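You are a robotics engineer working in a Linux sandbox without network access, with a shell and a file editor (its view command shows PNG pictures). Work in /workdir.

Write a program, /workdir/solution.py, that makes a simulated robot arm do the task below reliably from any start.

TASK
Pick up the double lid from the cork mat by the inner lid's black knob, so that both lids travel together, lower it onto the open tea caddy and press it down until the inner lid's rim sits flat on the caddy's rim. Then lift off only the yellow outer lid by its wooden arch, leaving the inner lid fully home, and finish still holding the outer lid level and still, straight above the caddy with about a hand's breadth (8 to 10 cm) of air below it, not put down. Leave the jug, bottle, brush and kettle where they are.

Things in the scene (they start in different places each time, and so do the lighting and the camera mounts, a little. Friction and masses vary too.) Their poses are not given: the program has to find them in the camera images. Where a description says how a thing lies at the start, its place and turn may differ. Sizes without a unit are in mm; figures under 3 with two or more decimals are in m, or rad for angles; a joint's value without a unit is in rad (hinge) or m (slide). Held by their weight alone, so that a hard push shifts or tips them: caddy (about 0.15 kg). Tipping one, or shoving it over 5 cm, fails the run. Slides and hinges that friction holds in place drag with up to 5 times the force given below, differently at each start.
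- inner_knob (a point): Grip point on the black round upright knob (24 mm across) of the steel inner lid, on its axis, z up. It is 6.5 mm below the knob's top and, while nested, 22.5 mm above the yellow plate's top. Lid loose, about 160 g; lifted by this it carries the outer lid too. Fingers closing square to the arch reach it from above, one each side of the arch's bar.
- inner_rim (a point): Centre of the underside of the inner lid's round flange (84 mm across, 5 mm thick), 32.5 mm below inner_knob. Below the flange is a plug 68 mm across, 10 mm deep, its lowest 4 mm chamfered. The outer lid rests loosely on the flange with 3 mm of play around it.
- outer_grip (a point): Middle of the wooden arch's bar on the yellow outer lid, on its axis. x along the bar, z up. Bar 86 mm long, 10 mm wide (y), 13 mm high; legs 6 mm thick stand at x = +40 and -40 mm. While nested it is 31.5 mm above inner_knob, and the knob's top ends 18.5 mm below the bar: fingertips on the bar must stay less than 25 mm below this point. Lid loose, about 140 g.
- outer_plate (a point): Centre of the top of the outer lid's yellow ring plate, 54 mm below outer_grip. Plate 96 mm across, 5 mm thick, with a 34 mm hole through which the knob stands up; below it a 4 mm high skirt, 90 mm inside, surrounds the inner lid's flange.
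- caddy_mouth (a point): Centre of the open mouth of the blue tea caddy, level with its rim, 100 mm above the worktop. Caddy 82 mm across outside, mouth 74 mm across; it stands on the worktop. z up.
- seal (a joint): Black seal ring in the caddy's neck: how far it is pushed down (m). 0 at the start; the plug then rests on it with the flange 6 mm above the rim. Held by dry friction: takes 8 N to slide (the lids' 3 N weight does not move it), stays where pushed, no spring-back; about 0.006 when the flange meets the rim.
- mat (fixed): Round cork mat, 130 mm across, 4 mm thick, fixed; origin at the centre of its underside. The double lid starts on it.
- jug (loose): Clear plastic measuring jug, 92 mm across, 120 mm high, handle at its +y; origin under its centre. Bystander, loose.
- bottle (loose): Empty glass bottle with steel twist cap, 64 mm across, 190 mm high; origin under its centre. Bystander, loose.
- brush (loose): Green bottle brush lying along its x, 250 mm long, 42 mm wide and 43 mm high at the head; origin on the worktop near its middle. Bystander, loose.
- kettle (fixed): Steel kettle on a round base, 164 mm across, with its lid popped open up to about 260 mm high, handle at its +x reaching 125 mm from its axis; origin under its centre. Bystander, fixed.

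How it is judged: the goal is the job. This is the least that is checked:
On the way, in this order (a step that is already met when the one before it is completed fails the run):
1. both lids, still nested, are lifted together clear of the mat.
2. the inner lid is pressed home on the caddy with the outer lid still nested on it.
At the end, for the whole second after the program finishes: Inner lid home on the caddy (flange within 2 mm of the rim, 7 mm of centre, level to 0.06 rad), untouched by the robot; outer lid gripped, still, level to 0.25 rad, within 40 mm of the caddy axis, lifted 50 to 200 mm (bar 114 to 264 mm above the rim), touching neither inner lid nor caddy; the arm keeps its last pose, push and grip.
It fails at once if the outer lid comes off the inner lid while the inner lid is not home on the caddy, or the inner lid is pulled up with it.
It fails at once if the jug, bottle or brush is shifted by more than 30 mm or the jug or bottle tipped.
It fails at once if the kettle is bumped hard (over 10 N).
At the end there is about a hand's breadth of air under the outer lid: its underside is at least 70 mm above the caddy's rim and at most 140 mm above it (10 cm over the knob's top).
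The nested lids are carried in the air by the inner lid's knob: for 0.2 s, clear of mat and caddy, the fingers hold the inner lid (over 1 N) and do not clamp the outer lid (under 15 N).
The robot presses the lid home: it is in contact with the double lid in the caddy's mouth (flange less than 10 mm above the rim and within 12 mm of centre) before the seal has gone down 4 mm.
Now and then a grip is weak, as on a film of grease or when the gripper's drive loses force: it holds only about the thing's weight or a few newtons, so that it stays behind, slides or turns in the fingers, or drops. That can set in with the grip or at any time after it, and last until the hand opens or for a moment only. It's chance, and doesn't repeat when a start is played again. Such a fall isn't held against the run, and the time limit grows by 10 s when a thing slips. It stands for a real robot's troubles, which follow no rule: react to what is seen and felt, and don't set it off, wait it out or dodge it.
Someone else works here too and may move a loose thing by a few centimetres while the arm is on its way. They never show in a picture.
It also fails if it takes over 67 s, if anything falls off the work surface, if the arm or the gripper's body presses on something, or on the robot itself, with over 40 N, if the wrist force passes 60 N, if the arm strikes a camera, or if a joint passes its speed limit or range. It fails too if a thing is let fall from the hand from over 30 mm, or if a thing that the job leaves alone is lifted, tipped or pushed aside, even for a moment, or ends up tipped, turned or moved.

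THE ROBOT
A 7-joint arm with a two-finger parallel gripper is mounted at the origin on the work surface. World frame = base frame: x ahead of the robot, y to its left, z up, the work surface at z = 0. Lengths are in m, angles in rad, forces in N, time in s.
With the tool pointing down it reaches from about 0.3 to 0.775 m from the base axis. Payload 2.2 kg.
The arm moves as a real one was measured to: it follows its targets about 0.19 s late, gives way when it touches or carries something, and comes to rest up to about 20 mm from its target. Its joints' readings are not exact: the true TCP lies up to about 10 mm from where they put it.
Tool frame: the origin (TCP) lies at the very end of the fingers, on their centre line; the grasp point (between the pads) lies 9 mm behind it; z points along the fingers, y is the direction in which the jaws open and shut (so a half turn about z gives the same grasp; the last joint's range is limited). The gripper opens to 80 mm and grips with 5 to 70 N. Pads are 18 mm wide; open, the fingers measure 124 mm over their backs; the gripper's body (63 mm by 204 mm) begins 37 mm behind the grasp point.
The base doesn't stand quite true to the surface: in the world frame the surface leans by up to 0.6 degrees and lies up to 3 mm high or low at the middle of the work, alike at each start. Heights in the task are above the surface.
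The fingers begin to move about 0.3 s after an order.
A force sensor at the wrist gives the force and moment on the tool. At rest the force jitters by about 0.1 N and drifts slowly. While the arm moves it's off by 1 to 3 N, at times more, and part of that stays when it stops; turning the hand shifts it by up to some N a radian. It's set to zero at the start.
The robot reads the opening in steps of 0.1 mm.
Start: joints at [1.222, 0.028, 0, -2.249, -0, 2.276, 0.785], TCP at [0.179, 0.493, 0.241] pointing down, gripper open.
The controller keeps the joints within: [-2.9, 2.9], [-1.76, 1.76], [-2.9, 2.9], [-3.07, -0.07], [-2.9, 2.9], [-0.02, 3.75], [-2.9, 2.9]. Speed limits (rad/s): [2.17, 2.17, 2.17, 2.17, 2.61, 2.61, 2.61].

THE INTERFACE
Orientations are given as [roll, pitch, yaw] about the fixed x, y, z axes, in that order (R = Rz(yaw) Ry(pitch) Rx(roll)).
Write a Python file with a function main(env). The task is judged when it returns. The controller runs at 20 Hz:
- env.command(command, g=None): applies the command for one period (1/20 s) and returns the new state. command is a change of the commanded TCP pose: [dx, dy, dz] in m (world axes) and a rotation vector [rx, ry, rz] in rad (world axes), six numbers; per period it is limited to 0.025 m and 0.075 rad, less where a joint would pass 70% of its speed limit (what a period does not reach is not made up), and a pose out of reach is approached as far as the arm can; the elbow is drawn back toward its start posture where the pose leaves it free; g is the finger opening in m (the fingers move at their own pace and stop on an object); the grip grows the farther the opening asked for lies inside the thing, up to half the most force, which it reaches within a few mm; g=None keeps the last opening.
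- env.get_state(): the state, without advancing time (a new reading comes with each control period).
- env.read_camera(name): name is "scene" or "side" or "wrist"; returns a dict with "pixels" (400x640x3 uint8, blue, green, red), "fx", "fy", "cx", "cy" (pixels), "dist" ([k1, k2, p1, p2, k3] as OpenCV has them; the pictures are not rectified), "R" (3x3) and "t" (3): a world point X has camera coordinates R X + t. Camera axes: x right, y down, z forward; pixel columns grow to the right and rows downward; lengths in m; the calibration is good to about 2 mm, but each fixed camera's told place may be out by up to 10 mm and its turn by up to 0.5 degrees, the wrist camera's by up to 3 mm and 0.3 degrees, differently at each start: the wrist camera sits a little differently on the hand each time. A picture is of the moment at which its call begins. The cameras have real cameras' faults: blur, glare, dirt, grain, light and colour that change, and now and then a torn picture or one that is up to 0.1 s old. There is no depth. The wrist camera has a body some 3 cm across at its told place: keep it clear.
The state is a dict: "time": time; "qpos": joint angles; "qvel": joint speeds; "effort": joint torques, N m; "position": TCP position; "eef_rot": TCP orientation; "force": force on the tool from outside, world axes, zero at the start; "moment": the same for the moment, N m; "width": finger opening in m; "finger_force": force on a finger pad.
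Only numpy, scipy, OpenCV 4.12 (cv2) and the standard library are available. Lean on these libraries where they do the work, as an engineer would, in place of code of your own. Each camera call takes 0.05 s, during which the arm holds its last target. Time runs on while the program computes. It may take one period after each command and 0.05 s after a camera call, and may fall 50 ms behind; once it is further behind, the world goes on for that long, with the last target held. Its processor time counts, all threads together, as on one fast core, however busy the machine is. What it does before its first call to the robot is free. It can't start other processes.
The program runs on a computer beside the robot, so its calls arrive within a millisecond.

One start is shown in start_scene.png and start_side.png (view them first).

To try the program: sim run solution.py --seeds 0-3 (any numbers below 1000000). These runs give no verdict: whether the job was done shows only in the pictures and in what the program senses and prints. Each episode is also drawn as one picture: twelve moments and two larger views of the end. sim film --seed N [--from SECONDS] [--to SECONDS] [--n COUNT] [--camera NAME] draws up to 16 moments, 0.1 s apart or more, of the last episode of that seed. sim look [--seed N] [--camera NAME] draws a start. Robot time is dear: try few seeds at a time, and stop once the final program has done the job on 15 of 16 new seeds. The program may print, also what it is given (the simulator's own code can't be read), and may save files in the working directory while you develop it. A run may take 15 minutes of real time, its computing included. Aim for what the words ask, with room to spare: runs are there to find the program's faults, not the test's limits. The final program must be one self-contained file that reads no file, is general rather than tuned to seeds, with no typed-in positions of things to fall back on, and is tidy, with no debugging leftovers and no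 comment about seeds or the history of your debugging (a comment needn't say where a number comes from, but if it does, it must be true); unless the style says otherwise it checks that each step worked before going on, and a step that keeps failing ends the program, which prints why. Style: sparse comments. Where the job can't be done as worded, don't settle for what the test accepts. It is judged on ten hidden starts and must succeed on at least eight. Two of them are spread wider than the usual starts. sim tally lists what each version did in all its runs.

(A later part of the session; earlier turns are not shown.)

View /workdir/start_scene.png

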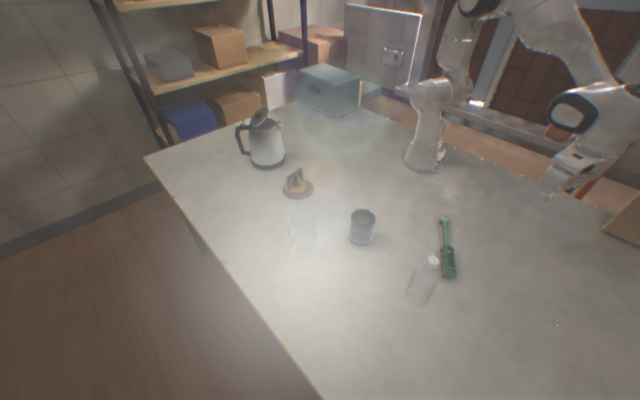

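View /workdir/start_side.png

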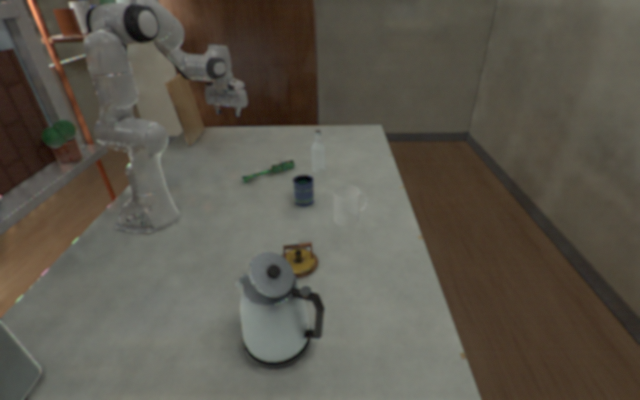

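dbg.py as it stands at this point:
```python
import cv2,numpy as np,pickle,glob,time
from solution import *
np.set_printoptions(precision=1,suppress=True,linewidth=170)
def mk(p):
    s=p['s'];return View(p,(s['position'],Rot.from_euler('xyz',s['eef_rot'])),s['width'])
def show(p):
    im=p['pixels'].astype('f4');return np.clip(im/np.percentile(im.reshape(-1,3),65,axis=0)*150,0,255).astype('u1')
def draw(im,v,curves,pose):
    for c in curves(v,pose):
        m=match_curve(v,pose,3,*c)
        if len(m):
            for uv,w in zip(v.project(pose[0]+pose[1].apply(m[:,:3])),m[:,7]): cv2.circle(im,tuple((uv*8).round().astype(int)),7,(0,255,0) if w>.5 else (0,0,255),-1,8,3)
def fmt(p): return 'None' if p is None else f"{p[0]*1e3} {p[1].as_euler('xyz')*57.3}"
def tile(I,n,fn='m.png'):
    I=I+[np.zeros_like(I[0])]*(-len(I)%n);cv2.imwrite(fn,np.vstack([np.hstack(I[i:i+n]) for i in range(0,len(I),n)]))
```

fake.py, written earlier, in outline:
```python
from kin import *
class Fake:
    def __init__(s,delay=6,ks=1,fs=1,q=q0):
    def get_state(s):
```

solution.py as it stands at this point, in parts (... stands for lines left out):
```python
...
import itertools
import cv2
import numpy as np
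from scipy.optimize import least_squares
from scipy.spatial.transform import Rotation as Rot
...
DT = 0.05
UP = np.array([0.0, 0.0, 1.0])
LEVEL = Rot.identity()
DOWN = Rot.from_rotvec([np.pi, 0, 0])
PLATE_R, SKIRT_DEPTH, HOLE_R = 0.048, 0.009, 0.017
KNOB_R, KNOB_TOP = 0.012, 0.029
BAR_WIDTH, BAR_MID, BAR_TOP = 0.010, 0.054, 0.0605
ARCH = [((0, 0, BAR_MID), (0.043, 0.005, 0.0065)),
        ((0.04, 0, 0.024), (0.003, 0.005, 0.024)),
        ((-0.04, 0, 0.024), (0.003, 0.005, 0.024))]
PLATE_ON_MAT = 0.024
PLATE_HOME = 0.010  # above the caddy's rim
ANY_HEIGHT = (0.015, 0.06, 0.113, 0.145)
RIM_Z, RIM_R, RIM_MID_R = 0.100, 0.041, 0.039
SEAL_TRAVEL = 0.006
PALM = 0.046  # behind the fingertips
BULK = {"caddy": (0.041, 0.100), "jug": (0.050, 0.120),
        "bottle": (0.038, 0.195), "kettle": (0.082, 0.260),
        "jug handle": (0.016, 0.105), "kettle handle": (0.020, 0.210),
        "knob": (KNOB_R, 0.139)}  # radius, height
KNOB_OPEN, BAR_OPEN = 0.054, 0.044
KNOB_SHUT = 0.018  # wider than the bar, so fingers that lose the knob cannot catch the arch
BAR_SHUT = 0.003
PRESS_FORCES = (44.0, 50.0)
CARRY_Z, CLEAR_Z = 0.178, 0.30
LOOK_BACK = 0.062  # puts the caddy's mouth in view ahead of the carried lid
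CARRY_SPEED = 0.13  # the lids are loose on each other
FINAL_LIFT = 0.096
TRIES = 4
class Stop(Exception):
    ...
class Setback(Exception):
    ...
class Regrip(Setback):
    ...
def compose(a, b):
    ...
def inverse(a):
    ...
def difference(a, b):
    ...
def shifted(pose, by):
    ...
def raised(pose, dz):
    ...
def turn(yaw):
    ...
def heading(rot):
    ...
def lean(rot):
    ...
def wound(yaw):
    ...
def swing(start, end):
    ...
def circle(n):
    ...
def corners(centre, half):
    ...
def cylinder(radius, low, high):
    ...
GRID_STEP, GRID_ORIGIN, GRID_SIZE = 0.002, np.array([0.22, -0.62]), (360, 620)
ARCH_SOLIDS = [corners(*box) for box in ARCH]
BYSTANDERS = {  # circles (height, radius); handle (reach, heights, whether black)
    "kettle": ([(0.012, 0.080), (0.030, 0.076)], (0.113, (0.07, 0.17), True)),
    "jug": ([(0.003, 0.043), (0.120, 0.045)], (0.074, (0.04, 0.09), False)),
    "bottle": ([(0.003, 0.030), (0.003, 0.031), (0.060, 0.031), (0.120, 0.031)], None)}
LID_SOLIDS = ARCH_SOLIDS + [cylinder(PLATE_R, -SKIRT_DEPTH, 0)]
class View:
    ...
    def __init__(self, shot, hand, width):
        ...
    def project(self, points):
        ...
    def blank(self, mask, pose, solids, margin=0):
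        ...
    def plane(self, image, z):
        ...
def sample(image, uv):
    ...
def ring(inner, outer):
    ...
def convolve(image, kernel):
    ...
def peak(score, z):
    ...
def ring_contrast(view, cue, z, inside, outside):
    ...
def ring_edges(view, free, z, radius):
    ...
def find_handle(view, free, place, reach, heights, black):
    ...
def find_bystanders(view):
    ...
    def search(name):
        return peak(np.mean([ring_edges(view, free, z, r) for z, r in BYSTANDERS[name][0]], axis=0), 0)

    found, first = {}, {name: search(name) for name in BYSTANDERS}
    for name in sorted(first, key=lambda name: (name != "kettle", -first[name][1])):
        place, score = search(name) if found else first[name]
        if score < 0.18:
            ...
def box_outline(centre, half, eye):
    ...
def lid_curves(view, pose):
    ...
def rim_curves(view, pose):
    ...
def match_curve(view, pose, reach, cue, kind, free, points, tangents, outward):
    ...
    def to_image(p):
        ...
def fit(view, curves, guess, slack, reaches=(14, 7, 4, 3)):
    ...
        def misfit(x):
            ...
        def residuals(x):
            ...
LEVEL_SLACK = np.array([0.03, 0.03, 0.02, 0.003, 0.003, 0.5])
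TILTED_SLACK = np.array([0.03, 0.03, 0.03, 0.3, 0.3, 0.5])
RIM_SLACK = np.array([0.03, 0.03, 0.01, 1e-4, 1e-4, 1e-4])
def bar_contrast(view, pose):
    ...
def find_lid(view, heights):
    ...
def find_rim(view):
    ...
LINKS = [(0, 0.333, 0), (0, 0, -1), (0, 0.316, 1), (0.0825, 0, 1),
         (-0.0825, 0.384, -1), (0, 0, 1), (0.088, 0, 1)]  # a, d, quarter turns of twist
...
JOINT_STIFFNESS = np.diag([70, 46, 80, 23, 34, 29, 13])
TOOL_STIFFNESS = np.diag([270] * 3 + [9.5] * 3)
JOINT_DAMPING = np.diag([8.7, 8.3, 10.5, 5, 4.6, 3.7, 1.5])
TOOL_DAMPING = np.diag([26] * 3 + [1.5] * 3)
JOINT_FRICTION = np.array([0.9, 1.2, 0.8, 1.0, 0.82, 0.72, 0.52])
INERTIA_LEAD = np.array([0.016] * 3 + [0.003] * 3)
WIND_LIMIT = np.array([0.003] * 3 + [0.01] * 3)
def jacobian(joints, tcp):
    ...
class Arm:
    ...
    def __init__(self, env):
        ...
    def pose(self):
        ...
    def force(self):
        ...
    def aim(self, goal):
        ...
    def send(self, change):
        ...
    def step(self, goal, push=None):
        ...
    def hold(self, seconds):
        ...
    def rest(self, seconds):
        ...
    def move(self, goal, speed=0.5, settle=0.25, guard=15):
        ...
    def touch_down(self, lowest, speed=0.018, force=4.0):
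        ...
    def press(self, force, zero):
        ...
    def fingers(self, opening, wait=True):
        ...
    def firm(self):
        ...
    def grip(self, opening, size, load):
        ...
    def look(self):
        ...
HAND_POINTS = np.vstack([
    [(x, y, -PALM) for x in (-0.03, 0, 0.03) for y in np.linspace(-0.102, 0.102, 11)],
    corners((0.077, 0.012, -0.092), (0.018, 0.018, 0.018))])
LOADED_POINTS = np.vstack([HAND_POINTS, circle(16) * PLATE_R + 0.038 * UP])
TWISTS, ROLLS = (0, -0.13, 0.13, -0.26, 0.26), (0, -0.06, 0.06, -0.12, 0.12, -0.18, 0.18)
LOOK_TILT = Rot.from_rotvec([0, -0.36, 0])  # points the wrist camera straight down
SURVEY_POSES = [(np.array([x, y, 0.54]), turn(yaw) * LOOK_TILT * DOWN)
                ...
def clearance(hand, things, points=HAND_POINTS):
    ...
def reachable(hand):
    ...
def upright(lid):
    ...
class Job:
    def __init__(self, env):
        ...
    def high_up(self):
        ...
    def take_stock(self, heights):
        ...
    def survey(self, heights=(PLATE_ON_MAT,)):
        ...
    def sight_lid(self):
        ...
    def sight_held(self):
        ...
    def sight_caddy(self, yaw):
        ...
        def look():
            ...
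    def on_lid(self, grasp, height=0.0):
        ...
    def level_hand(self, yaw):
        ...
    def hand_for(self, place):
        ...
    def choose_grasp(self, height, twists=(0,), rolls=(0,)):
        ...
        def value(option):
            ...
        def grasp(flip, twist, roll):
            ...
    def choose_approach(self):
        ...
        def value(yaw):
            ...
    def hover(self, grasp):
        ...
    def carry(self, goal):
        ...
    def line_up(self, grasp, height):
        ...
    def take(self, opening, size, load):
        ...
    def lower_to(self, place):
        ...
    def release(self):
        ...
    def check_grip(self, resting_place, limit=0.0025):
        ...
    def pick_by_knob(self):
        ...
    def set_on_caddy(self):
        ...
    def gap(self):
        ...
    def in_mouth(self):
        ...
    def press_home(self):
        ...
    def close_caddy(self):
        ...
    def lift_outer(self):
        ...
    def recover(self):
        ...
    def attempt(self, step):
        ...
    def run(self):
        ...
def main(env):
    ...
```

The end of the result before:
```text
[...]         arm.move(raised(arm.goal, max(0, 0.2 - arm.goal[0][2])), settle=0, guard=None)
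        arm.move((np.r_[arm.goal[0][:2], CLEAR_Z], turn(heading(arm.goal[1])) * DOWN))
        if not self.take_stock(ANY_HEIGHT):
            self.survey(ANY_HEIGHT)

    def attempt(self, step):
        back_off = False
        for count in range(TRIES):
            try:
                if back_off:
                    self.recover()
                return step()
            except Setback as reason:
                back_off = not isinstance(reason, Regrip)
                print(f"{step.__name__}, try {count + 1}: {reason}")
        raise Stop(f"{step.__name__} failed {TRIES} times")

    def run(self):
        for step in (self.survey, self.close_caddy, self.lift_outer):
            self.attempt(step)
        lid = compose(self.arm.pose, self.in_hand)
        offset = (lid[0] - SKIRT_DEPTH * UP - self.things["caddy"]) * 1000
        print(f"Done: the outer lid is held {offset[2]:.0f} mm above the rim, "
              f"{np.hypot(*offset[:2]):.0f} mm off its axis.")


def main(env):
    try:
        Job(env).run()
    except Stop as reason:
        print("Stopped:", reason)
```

```bash
cd /workdir; cat > t5.py <<'E'
from dbg import *
from fake import Fake
o=[]
for f in sorted(glob.glob('data/r_*')):
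    log,_=pickle.load(open(f,'rb'));F=np.array([l[0]['force'][2] for l in log]);Z=np.array([l[0]['position'][2] for l in log]);k=F.argmax()
    if F[k]>40: o.append(F[k-70+np.argmax(Z[k-70:k]<Z[k]+.004)])
print('force while the seal moves',np.array(o))
for seal in (5,20,37):
    e=Fake(9);a=Arm(e);a.move((np.array([.55,0,.19]),DOWN),guard=None);st={'top':.181,'pk':0}
    def ext(p,v):
        d=st['top']-p[2];f=max(0,15000*d-150*v[2]) if d>0 else 0
        if f>seal and st['top']>.175: st['top']=max(.175,st['top']-(f-seal)/15000);f=seal
        st['pk']=max(st['pk'],f);return np.array([0,0,f,0,0,0.])
    e.ext=ext;z=a.touch_down(.17);t=e.t;z2=a.press(44,np.zeros(3));print(seal,'travel',round((z-z2)*1e3,1),'seal',round((.181-st['top'])*1e3,1),'peak',round(st['pk'],1),'s',round(e.t-t,1))
E
python3 t5.py; echo '("j.home is not None and a.state[\"position\"][2]>.20",30,0.00955)' > fault.txt; sim run dev.py --seeds 48; rm fault.txt
```

```text
force while the seal moves [ 8.2 10.   9.5  8.9 10.2  8.2  9.4  9.3  9.5  9.6  9.9  9.5  9.7  4.9  9.1 10.1 11.   7.2  9.7]
5 travel 6.1 seal 6.0 peak 43.4 s 3.1
20 travel 6.1 seal 6.0 peak 43.6 s 3.2
37 travel 6.1 seal 6.0 peak 44.0 s 3.4
seed 48: ran (46.28 s, 0.53 s of it while the program computed)
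  peaks (forces smoothed over 0.04 s; joint_speed as a share of its limit): {'wrist_N': 42.89, 'joint_speed': 0.34}; upsets: ['caddy was moved 16 mm at 7.7 s']
  printed:
    3.4 survey [574.4 -95.1  23.9] [-0.   0.   9.9] {'caddy': [429, 113], 'kettle': [520, -482], 'jug': [732, 38], 'jug handle': [760, 106]}
    Pressed home by 6.1 mm; seen -0.8 mm from the rim.
    INJECT drop 33.0833
    lift_outer, try 1: the grip was giving way
    Done: the outer lid is held 96 mm above the rim, 1 mm off its axis.
    room79 room80 touch43.3 s-0.5/2 s0.4/2 s-0.5/1 s0.1/1 s0.1/2 touch138.5 SEAT-0.4 room126 gap[1.8 5.2] touch182.8 PRESSED176.7 F[-0.4 -0.4 43. ] gap[ 0.5 -0.8] room63 s-0.6/2 s-0.1/2 s-0.1/2 touch152.7 SEAT-2.5 room60 s-0.6/1 s-0.0/1 s-0.1/1 s-0.0/2
    end: lid - rim [  1.2  -0.3 105.1] [-0.  -0.1  9.9] 0.009696 34.99824821949005
    data/r_2198359.pk
seed 48 drawn, picture: /workdir/pics/film_30_48.png
1 run
```

```bash
cd /workdir; cat > t6.py <<'E'
from dbg import *
I=[]
for f in ('data/r_2181661.pk','data/r_2198359.pk'):
    log,pics=pickle.load(open(f,'rb'));view=mk(pics[0])
    coloured = np.maximum.reduce([abs(view.cue["yellow"]), abs(view.cue["wood"]), 0.6 * abs(view.cue["blue"])])
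    free = view.free & (cv2.dilate(cv2.blur(coloured, (5, 5)), np.ones((13, 13))) < 0.09)
    print(peak(np.mean([ring_edges(view, free, z, r) for z, r in BYSTANDERS['bottle'][0]], axis=0), 0),view.cue['blue'][130:160,20:80].max())
    im=show(pics[0]);I+=[im,im*free[...,None]]
tile(I,2)
E
python3 t6.py
```

View /workdir/m.png

```text
(array([ 0.8, -0. ,  0. ]), 0.2953745126724243) 0.13056481
(array([0.7, 0. , 0. ]), 0.30132627487182617) 0.11884764
```

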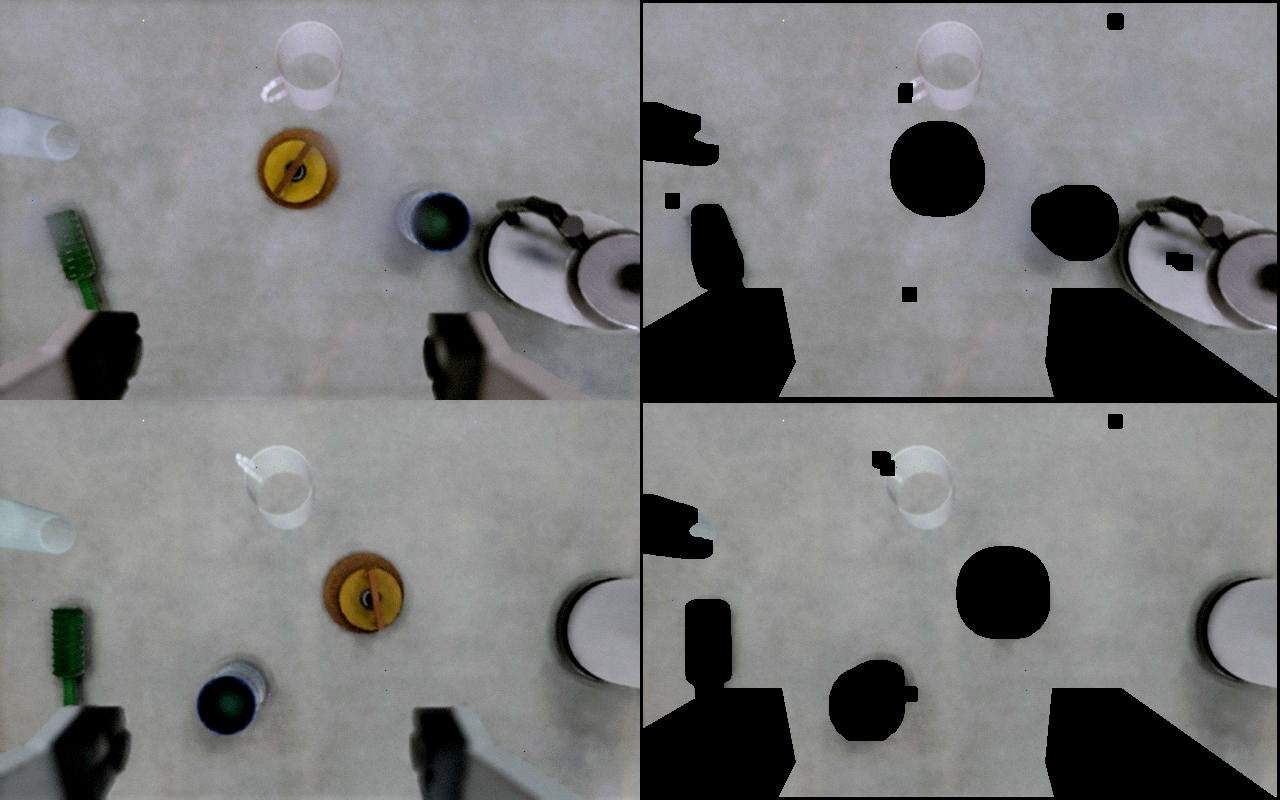

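```bash
cd /workdir; python3 - <<'E'
s=open('solution.py').read()
a='''    coloured = np.maximum.reduce([abs(view.cue["yellow"]), abs(view.cue["wood"]), 0.6 * abs(view.cue["blue"])])
'''
assert a in s
s=s.replace(a,'''    yellow, wood, blue, dark = (view.cue[name] for name in ("yellow", "wood", "blue", "dark"))
    cool = np.maximum(-wood, 0.6 * blue) * (dark > -0.8)  # brush and caddy, but not tinted glass
    coloured = np.maximum.reduce([yellow, wood, -0.6 * blue, cool])
''')
open('solution.py','w').write(s)
E
python3 - <<'E'
from dbg import *
for f in sorted(glob.glob('data/r_*')):
    log,pics=pickle.load(open(f,'rb'))
    print([{k:(*(b[0][:2]*1e3).astype(int).tolist(),round(b[1],2)) for k,b in sorted(find_bystanders(mk(pics[i])).items()) if ' ' not in k} for i in (0,1)])
E
```

```text
[{'bottle': (604, 316, 0.49), 'jug': (788, -20, 0.48), 'kettle': (522, -333, 0.48)}, {'bottle': (600, 322, 0.32), 'jug': (784, -14, 0.32), 'kettle': (532, -330, 0.22)}]
[{'bottle': (650, 404, 0.29), 'jug': (730, 0, 0.6), 'kettle': (506, -510, 0.34)}, {'jug': (728, 4, 0.28)}]
[{'bottle': (634, 360, 0.41), 'jug': (782, 12, 0.44), 'kettle': (510, -436, 0.5)}, {'kettle': (512, -432, 0.29)}]
[{'bottle': (670, 364, 0.41), 'jug': (758, 6, 0.46), 'kettle': (496, -526, 0.34)}, {}]
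[{'bottle': (682, 362, 0.38), 'jug': (664, 74, 0.52), 'kettle': (530, -348, 0.47)}, {'jug': (662, 80, 0.21), 'kettle': (526, -341, 0.42)}]
[{'bottle': (614, 362, 0.24), 'jug': (782, 32, 0.22), 'kettle': (476, -461, 0.37)}, {'bottle': (588, -476, 0.19), 'kettle': (470, -455, 0.36)}]
[{'bottle': (618, 341, 0.41), 'jug': (628, -198, 0.36), 'kettle': (480, -394, 0.47)}, {'jug': (624, -202, 0.22), 'kettle': (478, -388, 0.23)}]
[{'bottle': (650, 404, 0.3), 'jug': (730, -2, 0.59), 'kettle': (506, -510, 0.34)}, {}]
[{'bottle': (652, 344, 0.44), 'jug': (566, 6, 0.65), 'kettle': (516, -420, 0.48)}, {}]
[{'bottle': (602, 378, 0.37), 'jug': (700, 10, 0.49), 'kettle': (496, -318, 0.41)}, {'jug': (700, 10, 0.27)}]
[{'bottle': (668, 402, 0.3), 'jug': (764, -2, 0.5), 'kettle': (488, -350, 0.5)}, {}]
[{'bottle': (632, 376, 0.39), 'jug': (742, 20, 0.56), 'kettle': (518, -300, 0.49)}, {'bottle': (632, 382, 0.27)}]
[{'bottle': (596, 366, 0.44), 'jug': (652, 56, 0.41), 'kettle': (536, -442, 0.47)}, {'kettle': (534, -447, 0.43)}]
[{'bottle': (612, 360, 0.39), 'jug': (720, 42, 0.46), 'kettle': (520, -418, 0.54)}, {'kettle': (516, -414, 0.2)}]
[{'bottle': (632, 366, 0.48), 'jug': (746, 22, 0.51), 'kettle': (472, -346, 0.39)}, {'kettle': (452, -348, 0.32)}]
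[{'bottle': (636, 390, 0.35), 'jug': (772, -40, 0.44), 'kettle': (578, -370, 0.52)}, {'kettle': (574, -366, 0.46)}]
[{'bottle': (666, 388, 0.35), 'jug': (758, -63, 0.51), 'kettle': (494, -530, 0.33)}, {'jug': (748, -59, 0.36)}]
[{'bottle': (628, 336, 0.42), 'jug': (622, -36, 0.75), 'kettle': (570, -444, 0.47)}, {'jug': (614, -36, 0.21), 'kettle': (568, -444, 0.42)}]
[{'bottle': (596, 366, 0.42), 'jug': (654, 54, 0.38), 'kettle': (538, -442, 0.48)}, {'kettle': (534, -447, 0.43)}]
[{'bottle': (634, 380, 0.38), 'jug': (742, 20, 0.56), 'kettle': (518, -300, 0.5)}, {'bottle': (632, 384, 0.26)}]
[{'bottle': (638, 426, 0.28), 'jug': (744, 36, 0.44), 'kettle': (554, -451, 0.48)}, {'kettle': (552, -438, 0.3)}]
[{'bottle': (646, 302, 0.51), 'jug': (746, 28, 0.66), 'kettle': (632, -352, 0.45)}, {'jug': (740, 28, 0.23), 'kettle': (650, 350, 0.2)}]
[{'bottle': (678, 408, 0.32), 'jug': (732, 38, 0.48), 'kettle': (520, -482, 0.48)}, {'kettle': (520, -465, 0.28)}]
```

```bash
cd /workdir; sed -i 's/        if score < 0.18:/        if score < (0.27 if name == "kettle" else 0.18):/' solution.py; python3 - <<'E'
from dbg import *
import types
for f in sorted(glob.glob('data/r_*')):
    log,pics=pickle.load(open(f,'rb'))
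    j=Job.__new__(Job);j.things={};j.scores={};j.home=None
    for i in (0,1):
        j.arm=types.SimpleNamespace(look=lambda:mk(pics[i]));j.take_stock([.024])
    print({k:(*(b[:2]*1e3).astype(int).tolist(),round(j.scores.get(k,0),2)) for k,b in sorted(j.things.items()) if ' ' not in k})
E
```

```text
{'bottle': (604, 316, 0.49), 'caddy': (498, -112, 0), 'jug': (788, -20, 0.48), 'kettle': (522, -333, 0.48)}
{'bottle': (650, 404, 0.29), 'caddy': (565, -141, 0), 'jug': (730, 0, 0.6), 'kettle': (506, -510, 0.34)}
{'bottle': (634, 360, 0.41), 'caddy': (536, 277, 0), 'jug': (782, 12, 0.44), 'kettle': (510, -436, 0.5)}
{'bottle': (670, 364, 0.41), 'caddy': (625, -100, 0), 'jug': (758, 6, 0.47), 'kettle': (496, -526, 0.34)}
{'bottle': (682, 362, 0.39), 'caddy': (661, 79, 0), 'jug': (782, 14, 0.41), 'kettle': (530, -348, 0.47)}
{'bottle': (614, 362, 0.24), 'caddy': (391, 238, 0), 'jug': (782, 32, 0.22), 'kettle': (476, -461, 0.37)}
{'bottle': (618, 341, 0.41), 'caddy': (626, -199, 0), 'jug': (784, -75, 0.34), 'kettle': (480, -394, 0.47)}
{'bottle': (650, 404, 0.3), 'caddy': (564, -143, 0), 'jug': (730, -2, 0.59), 'kettle': (506, -510, 0.34)}
{'bottle': (652, 344, 0.44), 'caddy': (563, 5, 0), 'jug': (796, -40, 0.37), 'kettle': (516, -420, 0.48)}
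{'bottle': (602, 378, 0.37), 'caddy': (578, -127, 0), 'jug': (700, 10, 0.49), 'kettle': (496, -318, 0.41)}
{'bottle': (668, 402, 0.3), 'caddy': (538, -175, 0), 'jug': (764, -2, 0.5), 'kettle': (488, -350, 0.5)}
{'bottle': (632, 376, 0.39), 'caddy': (483, -148, 0), 'jug': (742, 20, 0.56), 'kettle': (518, -300, 0.49)}
{'bottle': (596, 366, 0.44), 'caddy': (656, 57, 0), 'kettle': (536, -442, 0.47)}
{'bottle': (612, 360, 0.39), 'caddy': (575, -11, 0), 'jug': (720, 42, 0.46), 'kettle': (520, -418, 0.54)}
{'bottle': (632, 366, 0.49), 'caddy': (625, 200, 0), 'jug': (746, 22, 0.51), 'kettle': (472, -346, 0.39)}
{'bottle': (636, 390, 0.35), 'caddy': (402, 229, 0), 'jug': (772, -40, 0.44), 'kettle': (578, -370, 0.52)}
{'bottle': (666, 388, 0.35), 'caddy': (507, 138, 0), 'jug': (758, -63, 0.51), 'kettle': (494, -530, 0.33)}
{'bottle': (628, 336, 0.42), 'caddy': (662, 106, 0), 'jug': (622, -36, 0.75), 'kettle': (570, -444, 0.47)}
{'bottle': (596, 366, 0.42), 'caddy': (656, 57, 0), 'kettle': (538, -442, 0.48)}
{'bottle': (634, 380, 0.38), 'caddy': (483, -148, 0), 'jug': (742, 20, 0.56), 'kettle': (518, -300, 0.5)}
{'bottle': (638, 426, 0.29), 'caddy': (633, 162, 0), 'jug': (744, 36, 0.44), 'kettle': (554, -451, 0.49)}
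{'bottle': (646, 302, 0.51), 'caddy': (569, 0, 0), 'jug': (746, 28, 0.67), 'kettle': (632, -352, 0.45)}
{'bottle': (678, 408, 0.32), 'caddy': (421, 115, 0), 'jug': (732, 38, 0.48), 'kettle': (520, -482, 0.48)}
```

```bash
cd /workdir; md5sum solution.py; sim run solution.py --seeds 1000-1003; sim run solution.py --seeds 1004-1007
```

```text
89342c06983a5488f414180e42a37a8b  solution.py
seed 1000: ran (38.87 s, 0.52 s of it while the program computed)
  peaks (forces smoothed over 0.04 s; joint_speed as a share of its limit): {'wrist_N': 42.86, 'joint_speed': 0.39}; upsets: ['caddy was moved 30 mm at 16.2 s']
  printed:
    Pressed home by 6.1 mm; seen -2.0 mm from the rim.
    Done: the outer lid is held 96 mm above the rim, 0 mm off its axis.
seed 1001: ran (37.68 s, 0.53 s of it while the program computed)
  peaks (forces smoothed over 0.04 s; joint_speed as a share of its limit): {'wrist_N': 43.32, 'joint_speed': 0.34}; upsets: ['caddy was moved 31 mm at 16.0 s']
  printed:
    Pressed home by 6.1 mm; seen -1.0 mm from the rim.
    Done: the outer lid is held 96 mm above the rim, 1 mm off its axis.
seed 1002: ran (36.12 s, 0.47 s of it while the program computed)
  peaks (forces smoothed over 0.04 s; joint_speed as a share of its limit): {'wrist_N': 43.29, 'joint_speed': 0.39}
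  printed:
    Pressed home by 6.1 mm; seen -1.0 mm from the rim.
    Done: the outer lid is held 96 mm above the rim, 1 mm off its axis.
seed 1003: ran (48.39 s, 1.29 s of it while the program computed)
  peaks (forces smoothed over 0.04 s; joint_speed as a share of its limit): {'wrist_N': 43.16, 'joint_speed': 0.34}; upsets: ['caddy was moved 34 mm at 6.7 s']
  printed:
    close_caddy, try 1: the lid slipped out of the fingers
    Pressed home by 6.0 mm; seen -0.7 mm from the rim.
    Done: the outer lid is held 96 mm above the rim, 0 mm off its axis.
seed 1000 drawn, picture: /workdir/pics/film_34_1000.png
seed 1001 drawn, picture: /workdir/pics/film_34_1001.png
seed 1002 drawn, picture: /workdir/pics/film_34_1002.png
seed 1003 drawn, picture: /workdir/pics/film_34_1003.png
4 run
seed 1004: ran (36.48 s, 0.53 s of it while the program computed)
  peaks (forces smoothed over 0.04 s; joint_speed as a share of its limit): {'wrist_N': 42.73, 'joint_speed': 0.34}; upsets: ['caddy was moved 32 mm at 7.8 s']
  printed:
    Pressed home by 6.0 mm; seen +0.0 mm from the rim.
    Done: the outer lid is held 96 mm above the rim, 2 mm off its axis.
seed 1005: ran (37.1 s, 0.5 s of it while the program computed)
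  peaks (forces smoothed over 0.04 s; joint_speed as a share of its limit): {'wrist_N': 43.11, 'joint_speed': 0.41}
  printed:
    Pressed home by 6.1 mm; seen -0.9 mm from the rim.
    Done: the outer lid is held 96 mm above the rim, 1 mm off its axis.
seed 1006: ran (35.48 s, 0.43 s of it while the program computed)
  peaks (forces smoothed over 0.04 s; joint_speed as a share of its limit): {'wrist_N': 43.37, 'joint_speed': 0.34}; upsets: ['caddy was moved 27 mm at 7.6 s']
  printed:
    Pressed home by 6.0 mm; seen -1.6 mm from the rim.
    Done: the outer lid is held 95 mm above the rim, 1 mm off its axis.
seed 1007: ran (46.05 s, 0.4 s of it while the program computed)
  peaks (forces smoothed over 0.04 s; joint_speed as a share of its limit): {'wrist_N': 43.31, 'joint_speed': 0.34}; upsets: ['caddy was moved 19 mm at 6.6 s']
  printed:
    close_caddy, try 1: the grip was giving way
    Pressed home by 6.0 mm; seen -0.5 mm from the rim.
    Done: the outer lid is held 96 mm above the rim, 1 mm off its axis.
seed 1004 drawn, picture: /workdir/pics/film_38_1004.png
seed 1005 drawn, picture: /workdir/pics/film_38_1005.png
seed 1006 drawn, picture: /workdir/pics/film_38_1006.png
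seed 1007 drawn, picture: /workdir/pics/film_38_1007.png
4 run
```

```bash
cd /workdir; sim run solution.py --seeds 1008-1011; sim run solution.py --seeds 1012-1015; python3 - <<'E'
import cv2,glob,numpy as np
I=[]
for s in range(1000,1016):
    im=cv2.imread(glob.glob(f'pics/film_*_{s}.png')[0]);h=im[675:,600:];I.append(cv2.putText(cv2.resize(h[40:360,130:480],(480,440)),str(s),(5,25),0,.8,(0,255,255),2))
cv2.imwrite('m.png',np.vstack([np.hstack(I[i:i+4]) for i in range(0,16,4)]))
E
```

View /workdir/m.png

```text
seed 1008: ran (39.63 s, 0.93 s of it while the program computed)
  peaks (forces smoothed over 0.04 s; joint_speed as a share of its limit): {'wrist_N': 43.2, 'joint_speed': 0.34}; upsets: ['caddy was moved 19 mm at 18.4 s']
  printed:
    Pressed home by 6.2 mm; seen -1.0 mm from the rim.
    Done: the outer lid is held 95 mm above the rim, 0 mm off its axis.
seed 1009: ran (46.91 s, 0.71 s of it while the program computed)
  peaks (forces smoothed over 0.04 s; joint_speed as a share of its limit): {'wrist_N': 42.84, 'joint_speed': 0.37}; upsets: ['caddy was moved 32 mm at 7.2 s']
  printed:
    Pressed home by 6.0 mm; seen +0.2 mm from the rim.
    lift_outer, try 1: the lid slipped out of the fingers
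    Done: the outer lid is held 97 mm above the rim, 1 mm off its axis.
seed 1010: ran (45.93 s, 0.92 s of it while the program computed)
  peaks (forces smoothed over 0.04 s; joint_speed as a share of its limit): {'wrist_N': 43.44, 'joint_speed': 0.34}
  printed:
    close_caddy, try 1: the lid slipped out of the fingers
    Pressed home by 6.0 mm; seen -1.3 mm from the rim.
    Done: the outer lid is held 93 mm above the rim, 1 mm off its axis.
seed 1011: ran (38.11 s, 0.41 s of it while the program computed)
  peaks (forces smoothed over 0.04 s; joint_speed as a share of its limit): {'wrist_N': 42.97, 'joint_speed': 0.34}; upsets: ['caddy was moved 32 mm at 16.5 s']
  printed:
    Pressed home by 6.1 mm; seen -0.0 mm from the rim.
    Done: the outer lid is held 97 mm above the rim, 1 mm off its axis.
seed 1008 drawn, picture: /workdir/pics/film_42_1008.png
seed 1009 drawn, picture: /workdir/pics/film_42_1009.png
seed 1010 drawn, picture: /workdir/pics/film_42_1010.png
seed 1011 drawn, picture: /workdir/pics/film_42_1011.png
4 run
seed 1012: ran (36.25 s, 0.45 s of it while the program computed)
  peaks (forces smoothed over 0.04 s; joint_speed as a share of its limit): {'wrist_N': 42.87, 'joint_speed': 0.34}
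  printed:
    Pressed home by 6.1 mm; seen -1.2 mm from the rim.
    Done: the outer lid is held 96 mm above the rim, 1 mm off its axis.
seed 1013: ran (37.62 s, 0.42 s of it while the program computed)
  peaks (forces smoothed over 0.04 s; joint_speed as a share of its limit): {'wrist_N': 42.95, 'joint_speed': 0.43}; upsets: ['caddy was moved 30 mm at 15.7 s']
  printed:
    Pressed home by 6.1 mm; seen -1.2 mm from the rim.
    Done: the outer lid is held 95 mm above the rim, 2 mm off its axis.
seed 1014: ran (36.02 s, 0.47 s of it while the program computed)
  peaks (forces smoothed over 0.04 s; joint_speed as a share of its limit): {'wrist_N': 43.51, 'joint_speed': 0.34}
  printed:
    Pressed home by 6.1 mm; seen -1.1 mm from the rim.
    Done: the outer lid is held 97 mm above the rim, 1 mm off its axis.
seed 1015: ran (37.53 s, 0.48 s of it while the program computed)
  peaks (forces smoothed over 0.04 s; joint_speed as a share of its limit): {'wrist_N': 42.86, 'joint_speed': 0.36}; upsets: ['caddy was moved 29 mm at 14.9 s']
  printed:
    Pressed home by 6.0 mm; seen -0.7 mm from the rim.
    Done: the outer lid is held 96 mm above the rim, 0 mm off its axis.
seed 1012 drawn, picture: /workdir/pics/film_46_1012.png
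seed 1013 drawn, picture: /workdir/pics/film_46_1013.png
seed 1014 drawn, picture: /workdir/pics/film_46_1014.png
seed 1015 drawn, picture: /workdir/pics/film_46_1015.png
4 run
```

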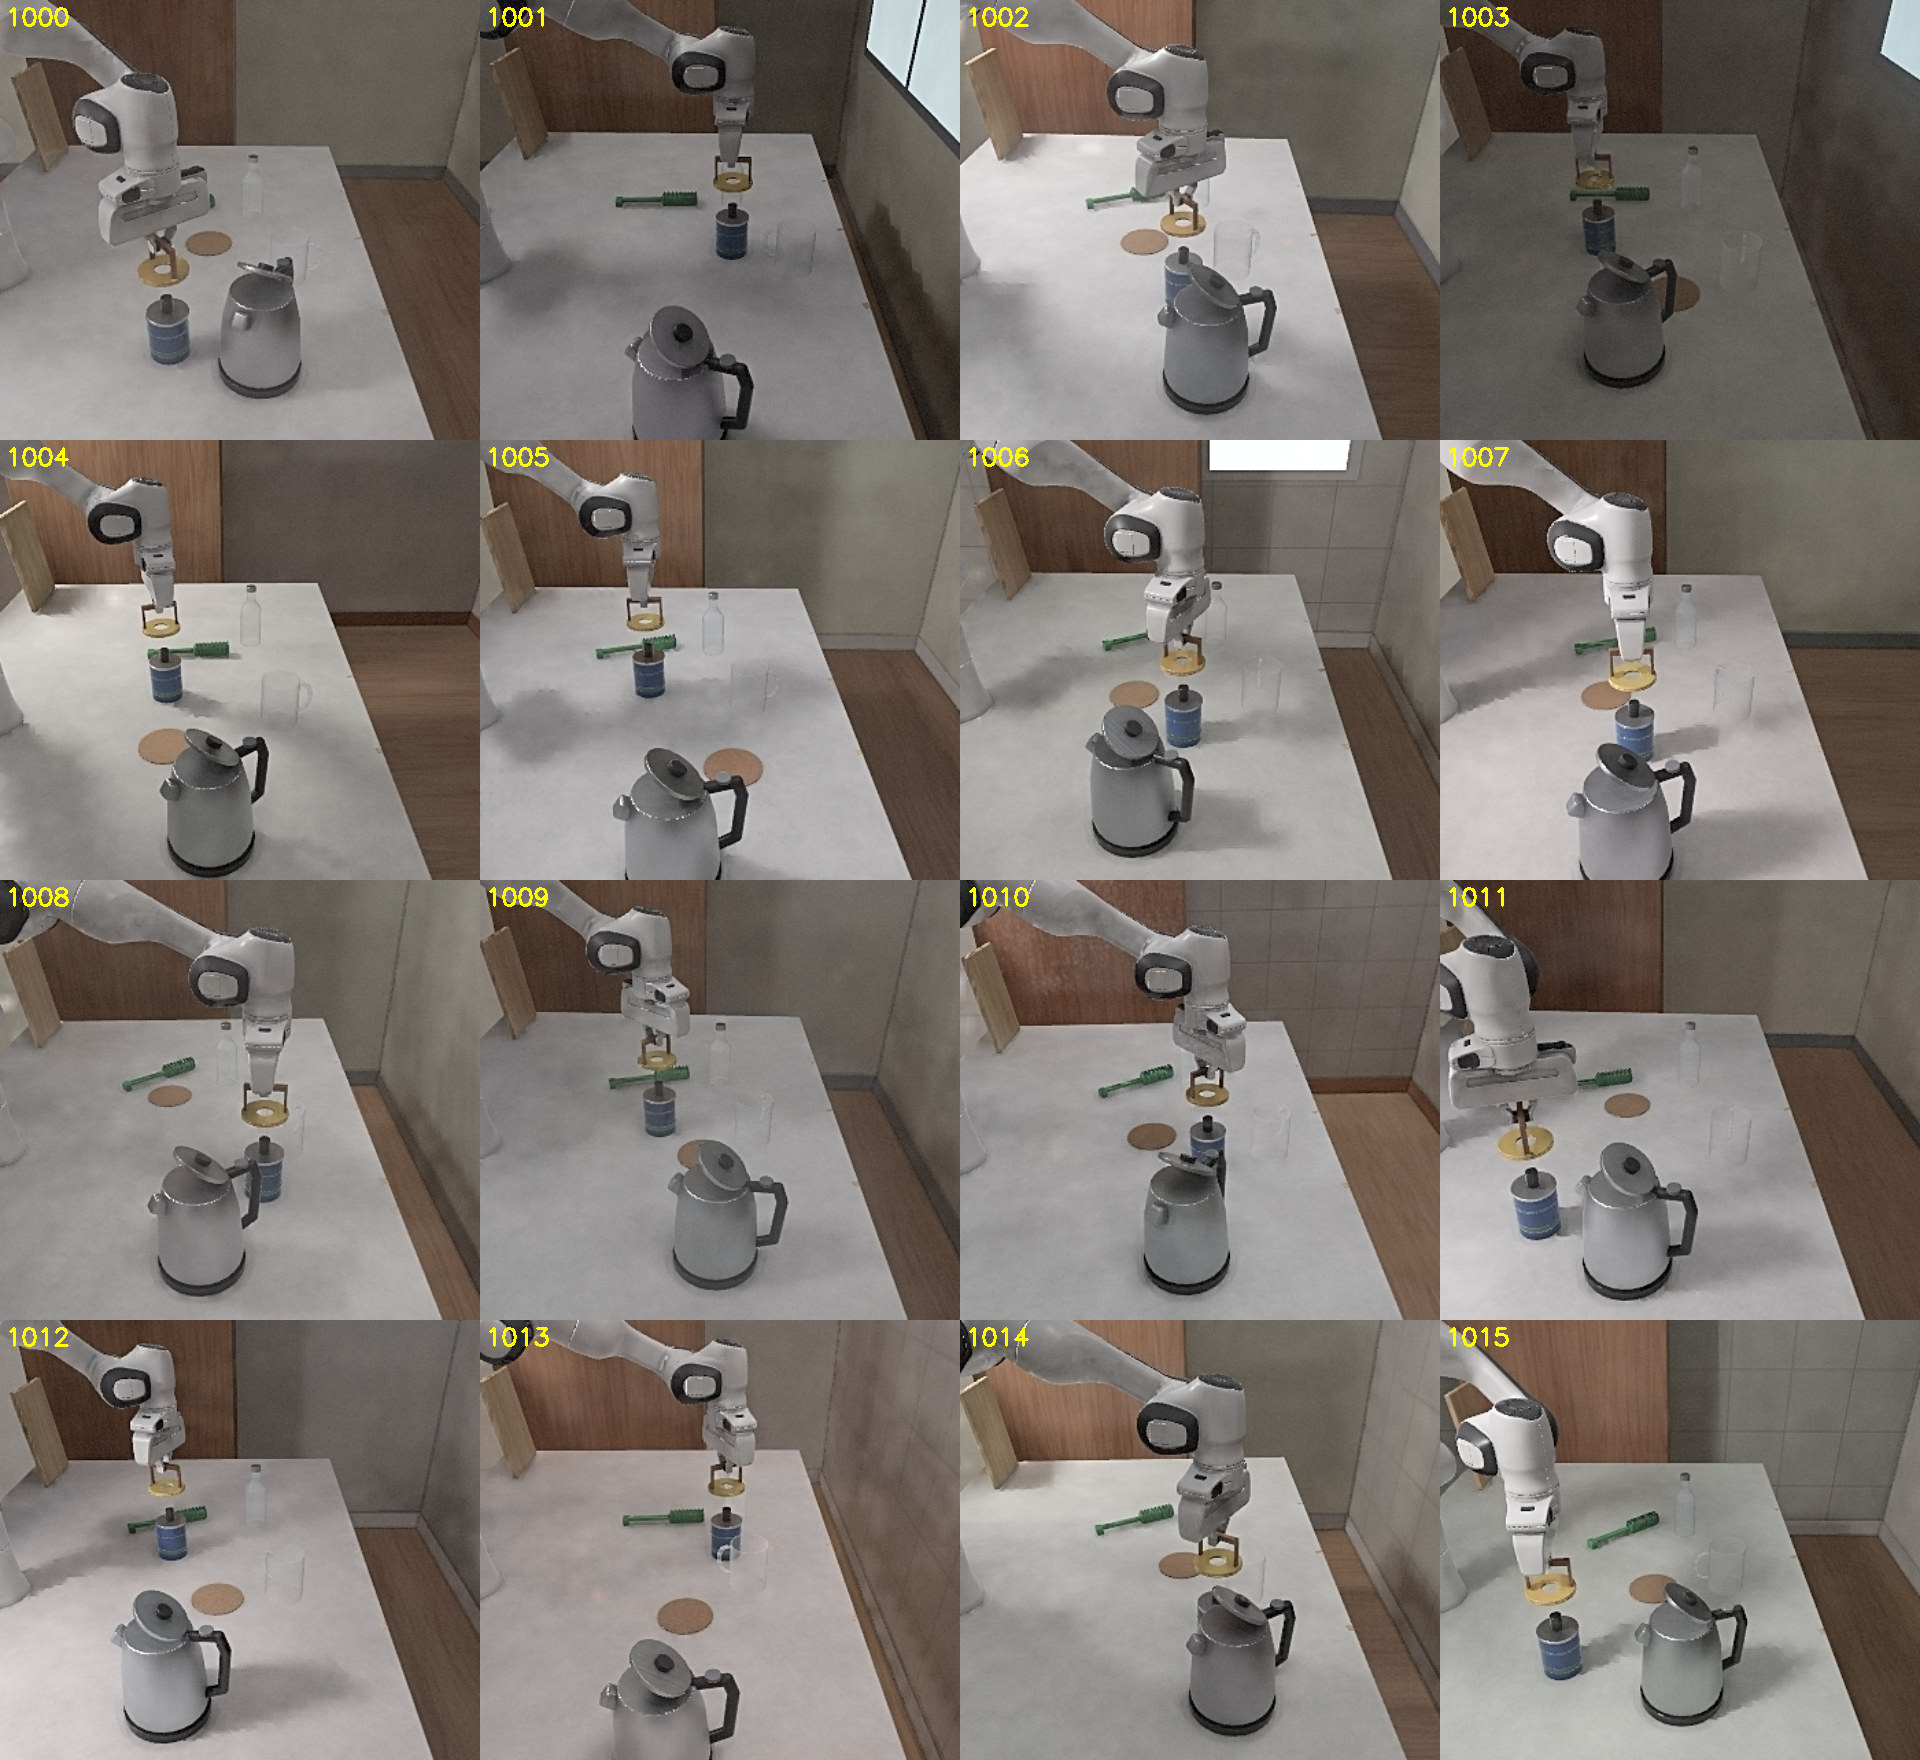

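```bash
cd /workdir; a=$(sim film --seed 1003 --from 10.5 --to 16.5 --n 12 --camera wrist | cut -d' ' -f2); b=$(sim film --seed 1010 --from 10.5 --to 16.5 --n 12 --camera wrist| cut -d' ' -f2); python3 -c "
import cv2,numpy as np
cv2.imwrite('m.png',np.vstack([cv2.imread('$a'),cv2.imread('$b')]))"; md5sum solution.py; sim tally | tail -8; grep -n '#' solution.py; grep -nE 'open\(|seed|note' solution.py
```

View /workdir/m.png

```text
89342c06983a5488f414180e42a37a8b  solution.py
version 1, ex1.py: 1 runs, on seeds 1; peak wrist force 1 N, highest fall 0 mm, largest shift of a thing to be left alone 0 mm
version 2, ex2.py: 6 runs, on seeds 14,21-24,29; peak wrist force 2 N, highest fall 0 mm, largest shift of a thing to be left alone 0 mm
version 3, dev.py: 7 runs, on seeds 14,22-24,27-29; peak wrist force 46 N, highest fall 0 mm, largest shift of a thing to be left alone 0 mm
version 4, dev.py: 16 runs, on seeds 13,22,31-33,40-48; peak wrist force 45 N, highest fall 106 mm, largest shift of a thing to be left alone 0 mm
version 5, solution.py as it stands: 16 runs, on seeds 1000-1015; peak wrist force 44 N, highest fall 1 mm, largest shift of a thing to be left alone 0 mm
27:PLATE_HOME = 0.010  # above the caddy's rim
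31:PALM = 0.046  # behind the fingertips
35:        "knob": (KNOB_R, 0.139)}  # radius, height
38:KNOB_SHUT = 0.018  # wider than the bar, so fingers that lose the knob cannot catch the arch
42:LOOK_BACK = 0.062  # puts the caddy's mouth in view ahead of the carried lid
43:CARRY_SPEED = 0.13  # the lids are loose on each other
115:# ---------------------------------------------------------------- vision
119:BYSTANDERS = {  # circles (height, radius); handle (reach, heights, whether black)
211:    image = cv2.GaussianBlur(image, (0, 0), 0.7) - cv2.GaussianBlur(image, (0, 0), 2)  # drops soft shadows
236:    cool = np.maximum(-wood, 0.6 * blue) * (dark > -0.8)  # brush and caddy, but not tinted glass
392:# ---------------------------------------------------------------- motion
395:         (-0.0825, 0.384, -1), (0, 0, 1), (0.088, 0, 1)]  # a, d, quarter turns of twist
396:# Stiffness, damping and friction were fitted to recorded motions of the arm.
522:            drift = self.goal[0] - start[0] + 0.0012 * DT * felt * [1, 1, 0]  # yields to side forces
557:# ---------------------------------------------------------------- the job
564:LOOK_TILT = Rot.from_rotvec([0, -0.36, 0])  # points the wrist camera straight down
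596:        self.side_error = None  # of the wrist camera, along the jaws
657:                    break  # a change counts only once a second picture shows it too
803:        arm.move(raised(arm.goal, 0.0025), settle=0, guard=None)  # as deep on the knob as the arch allows
```

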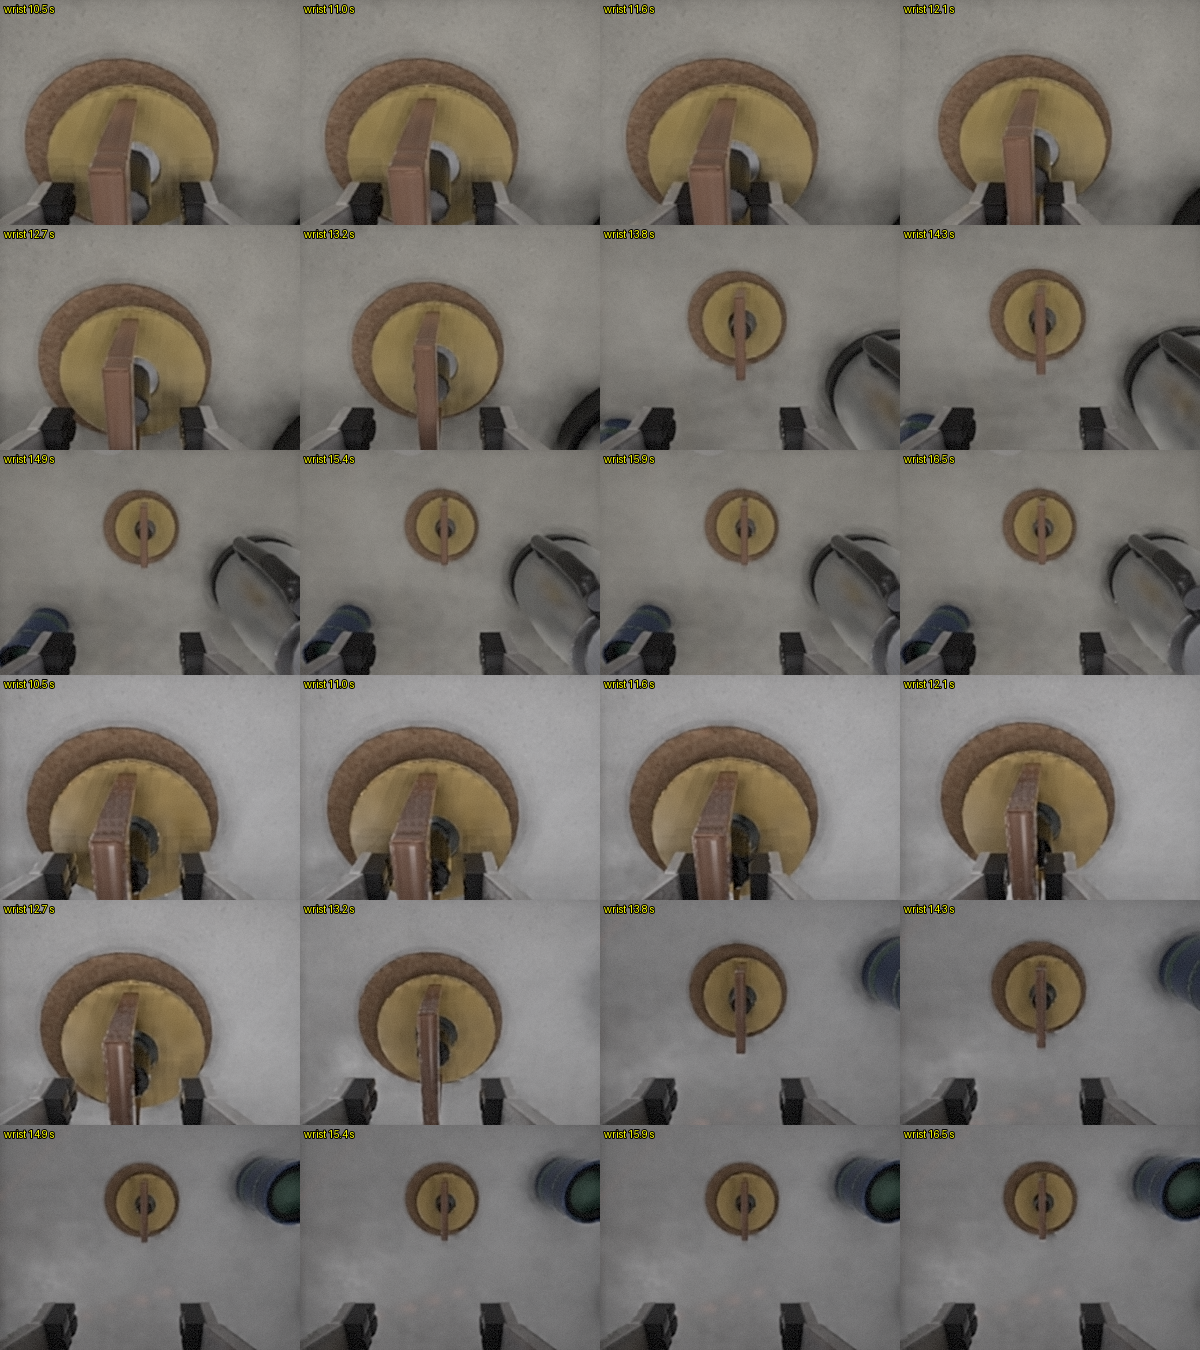

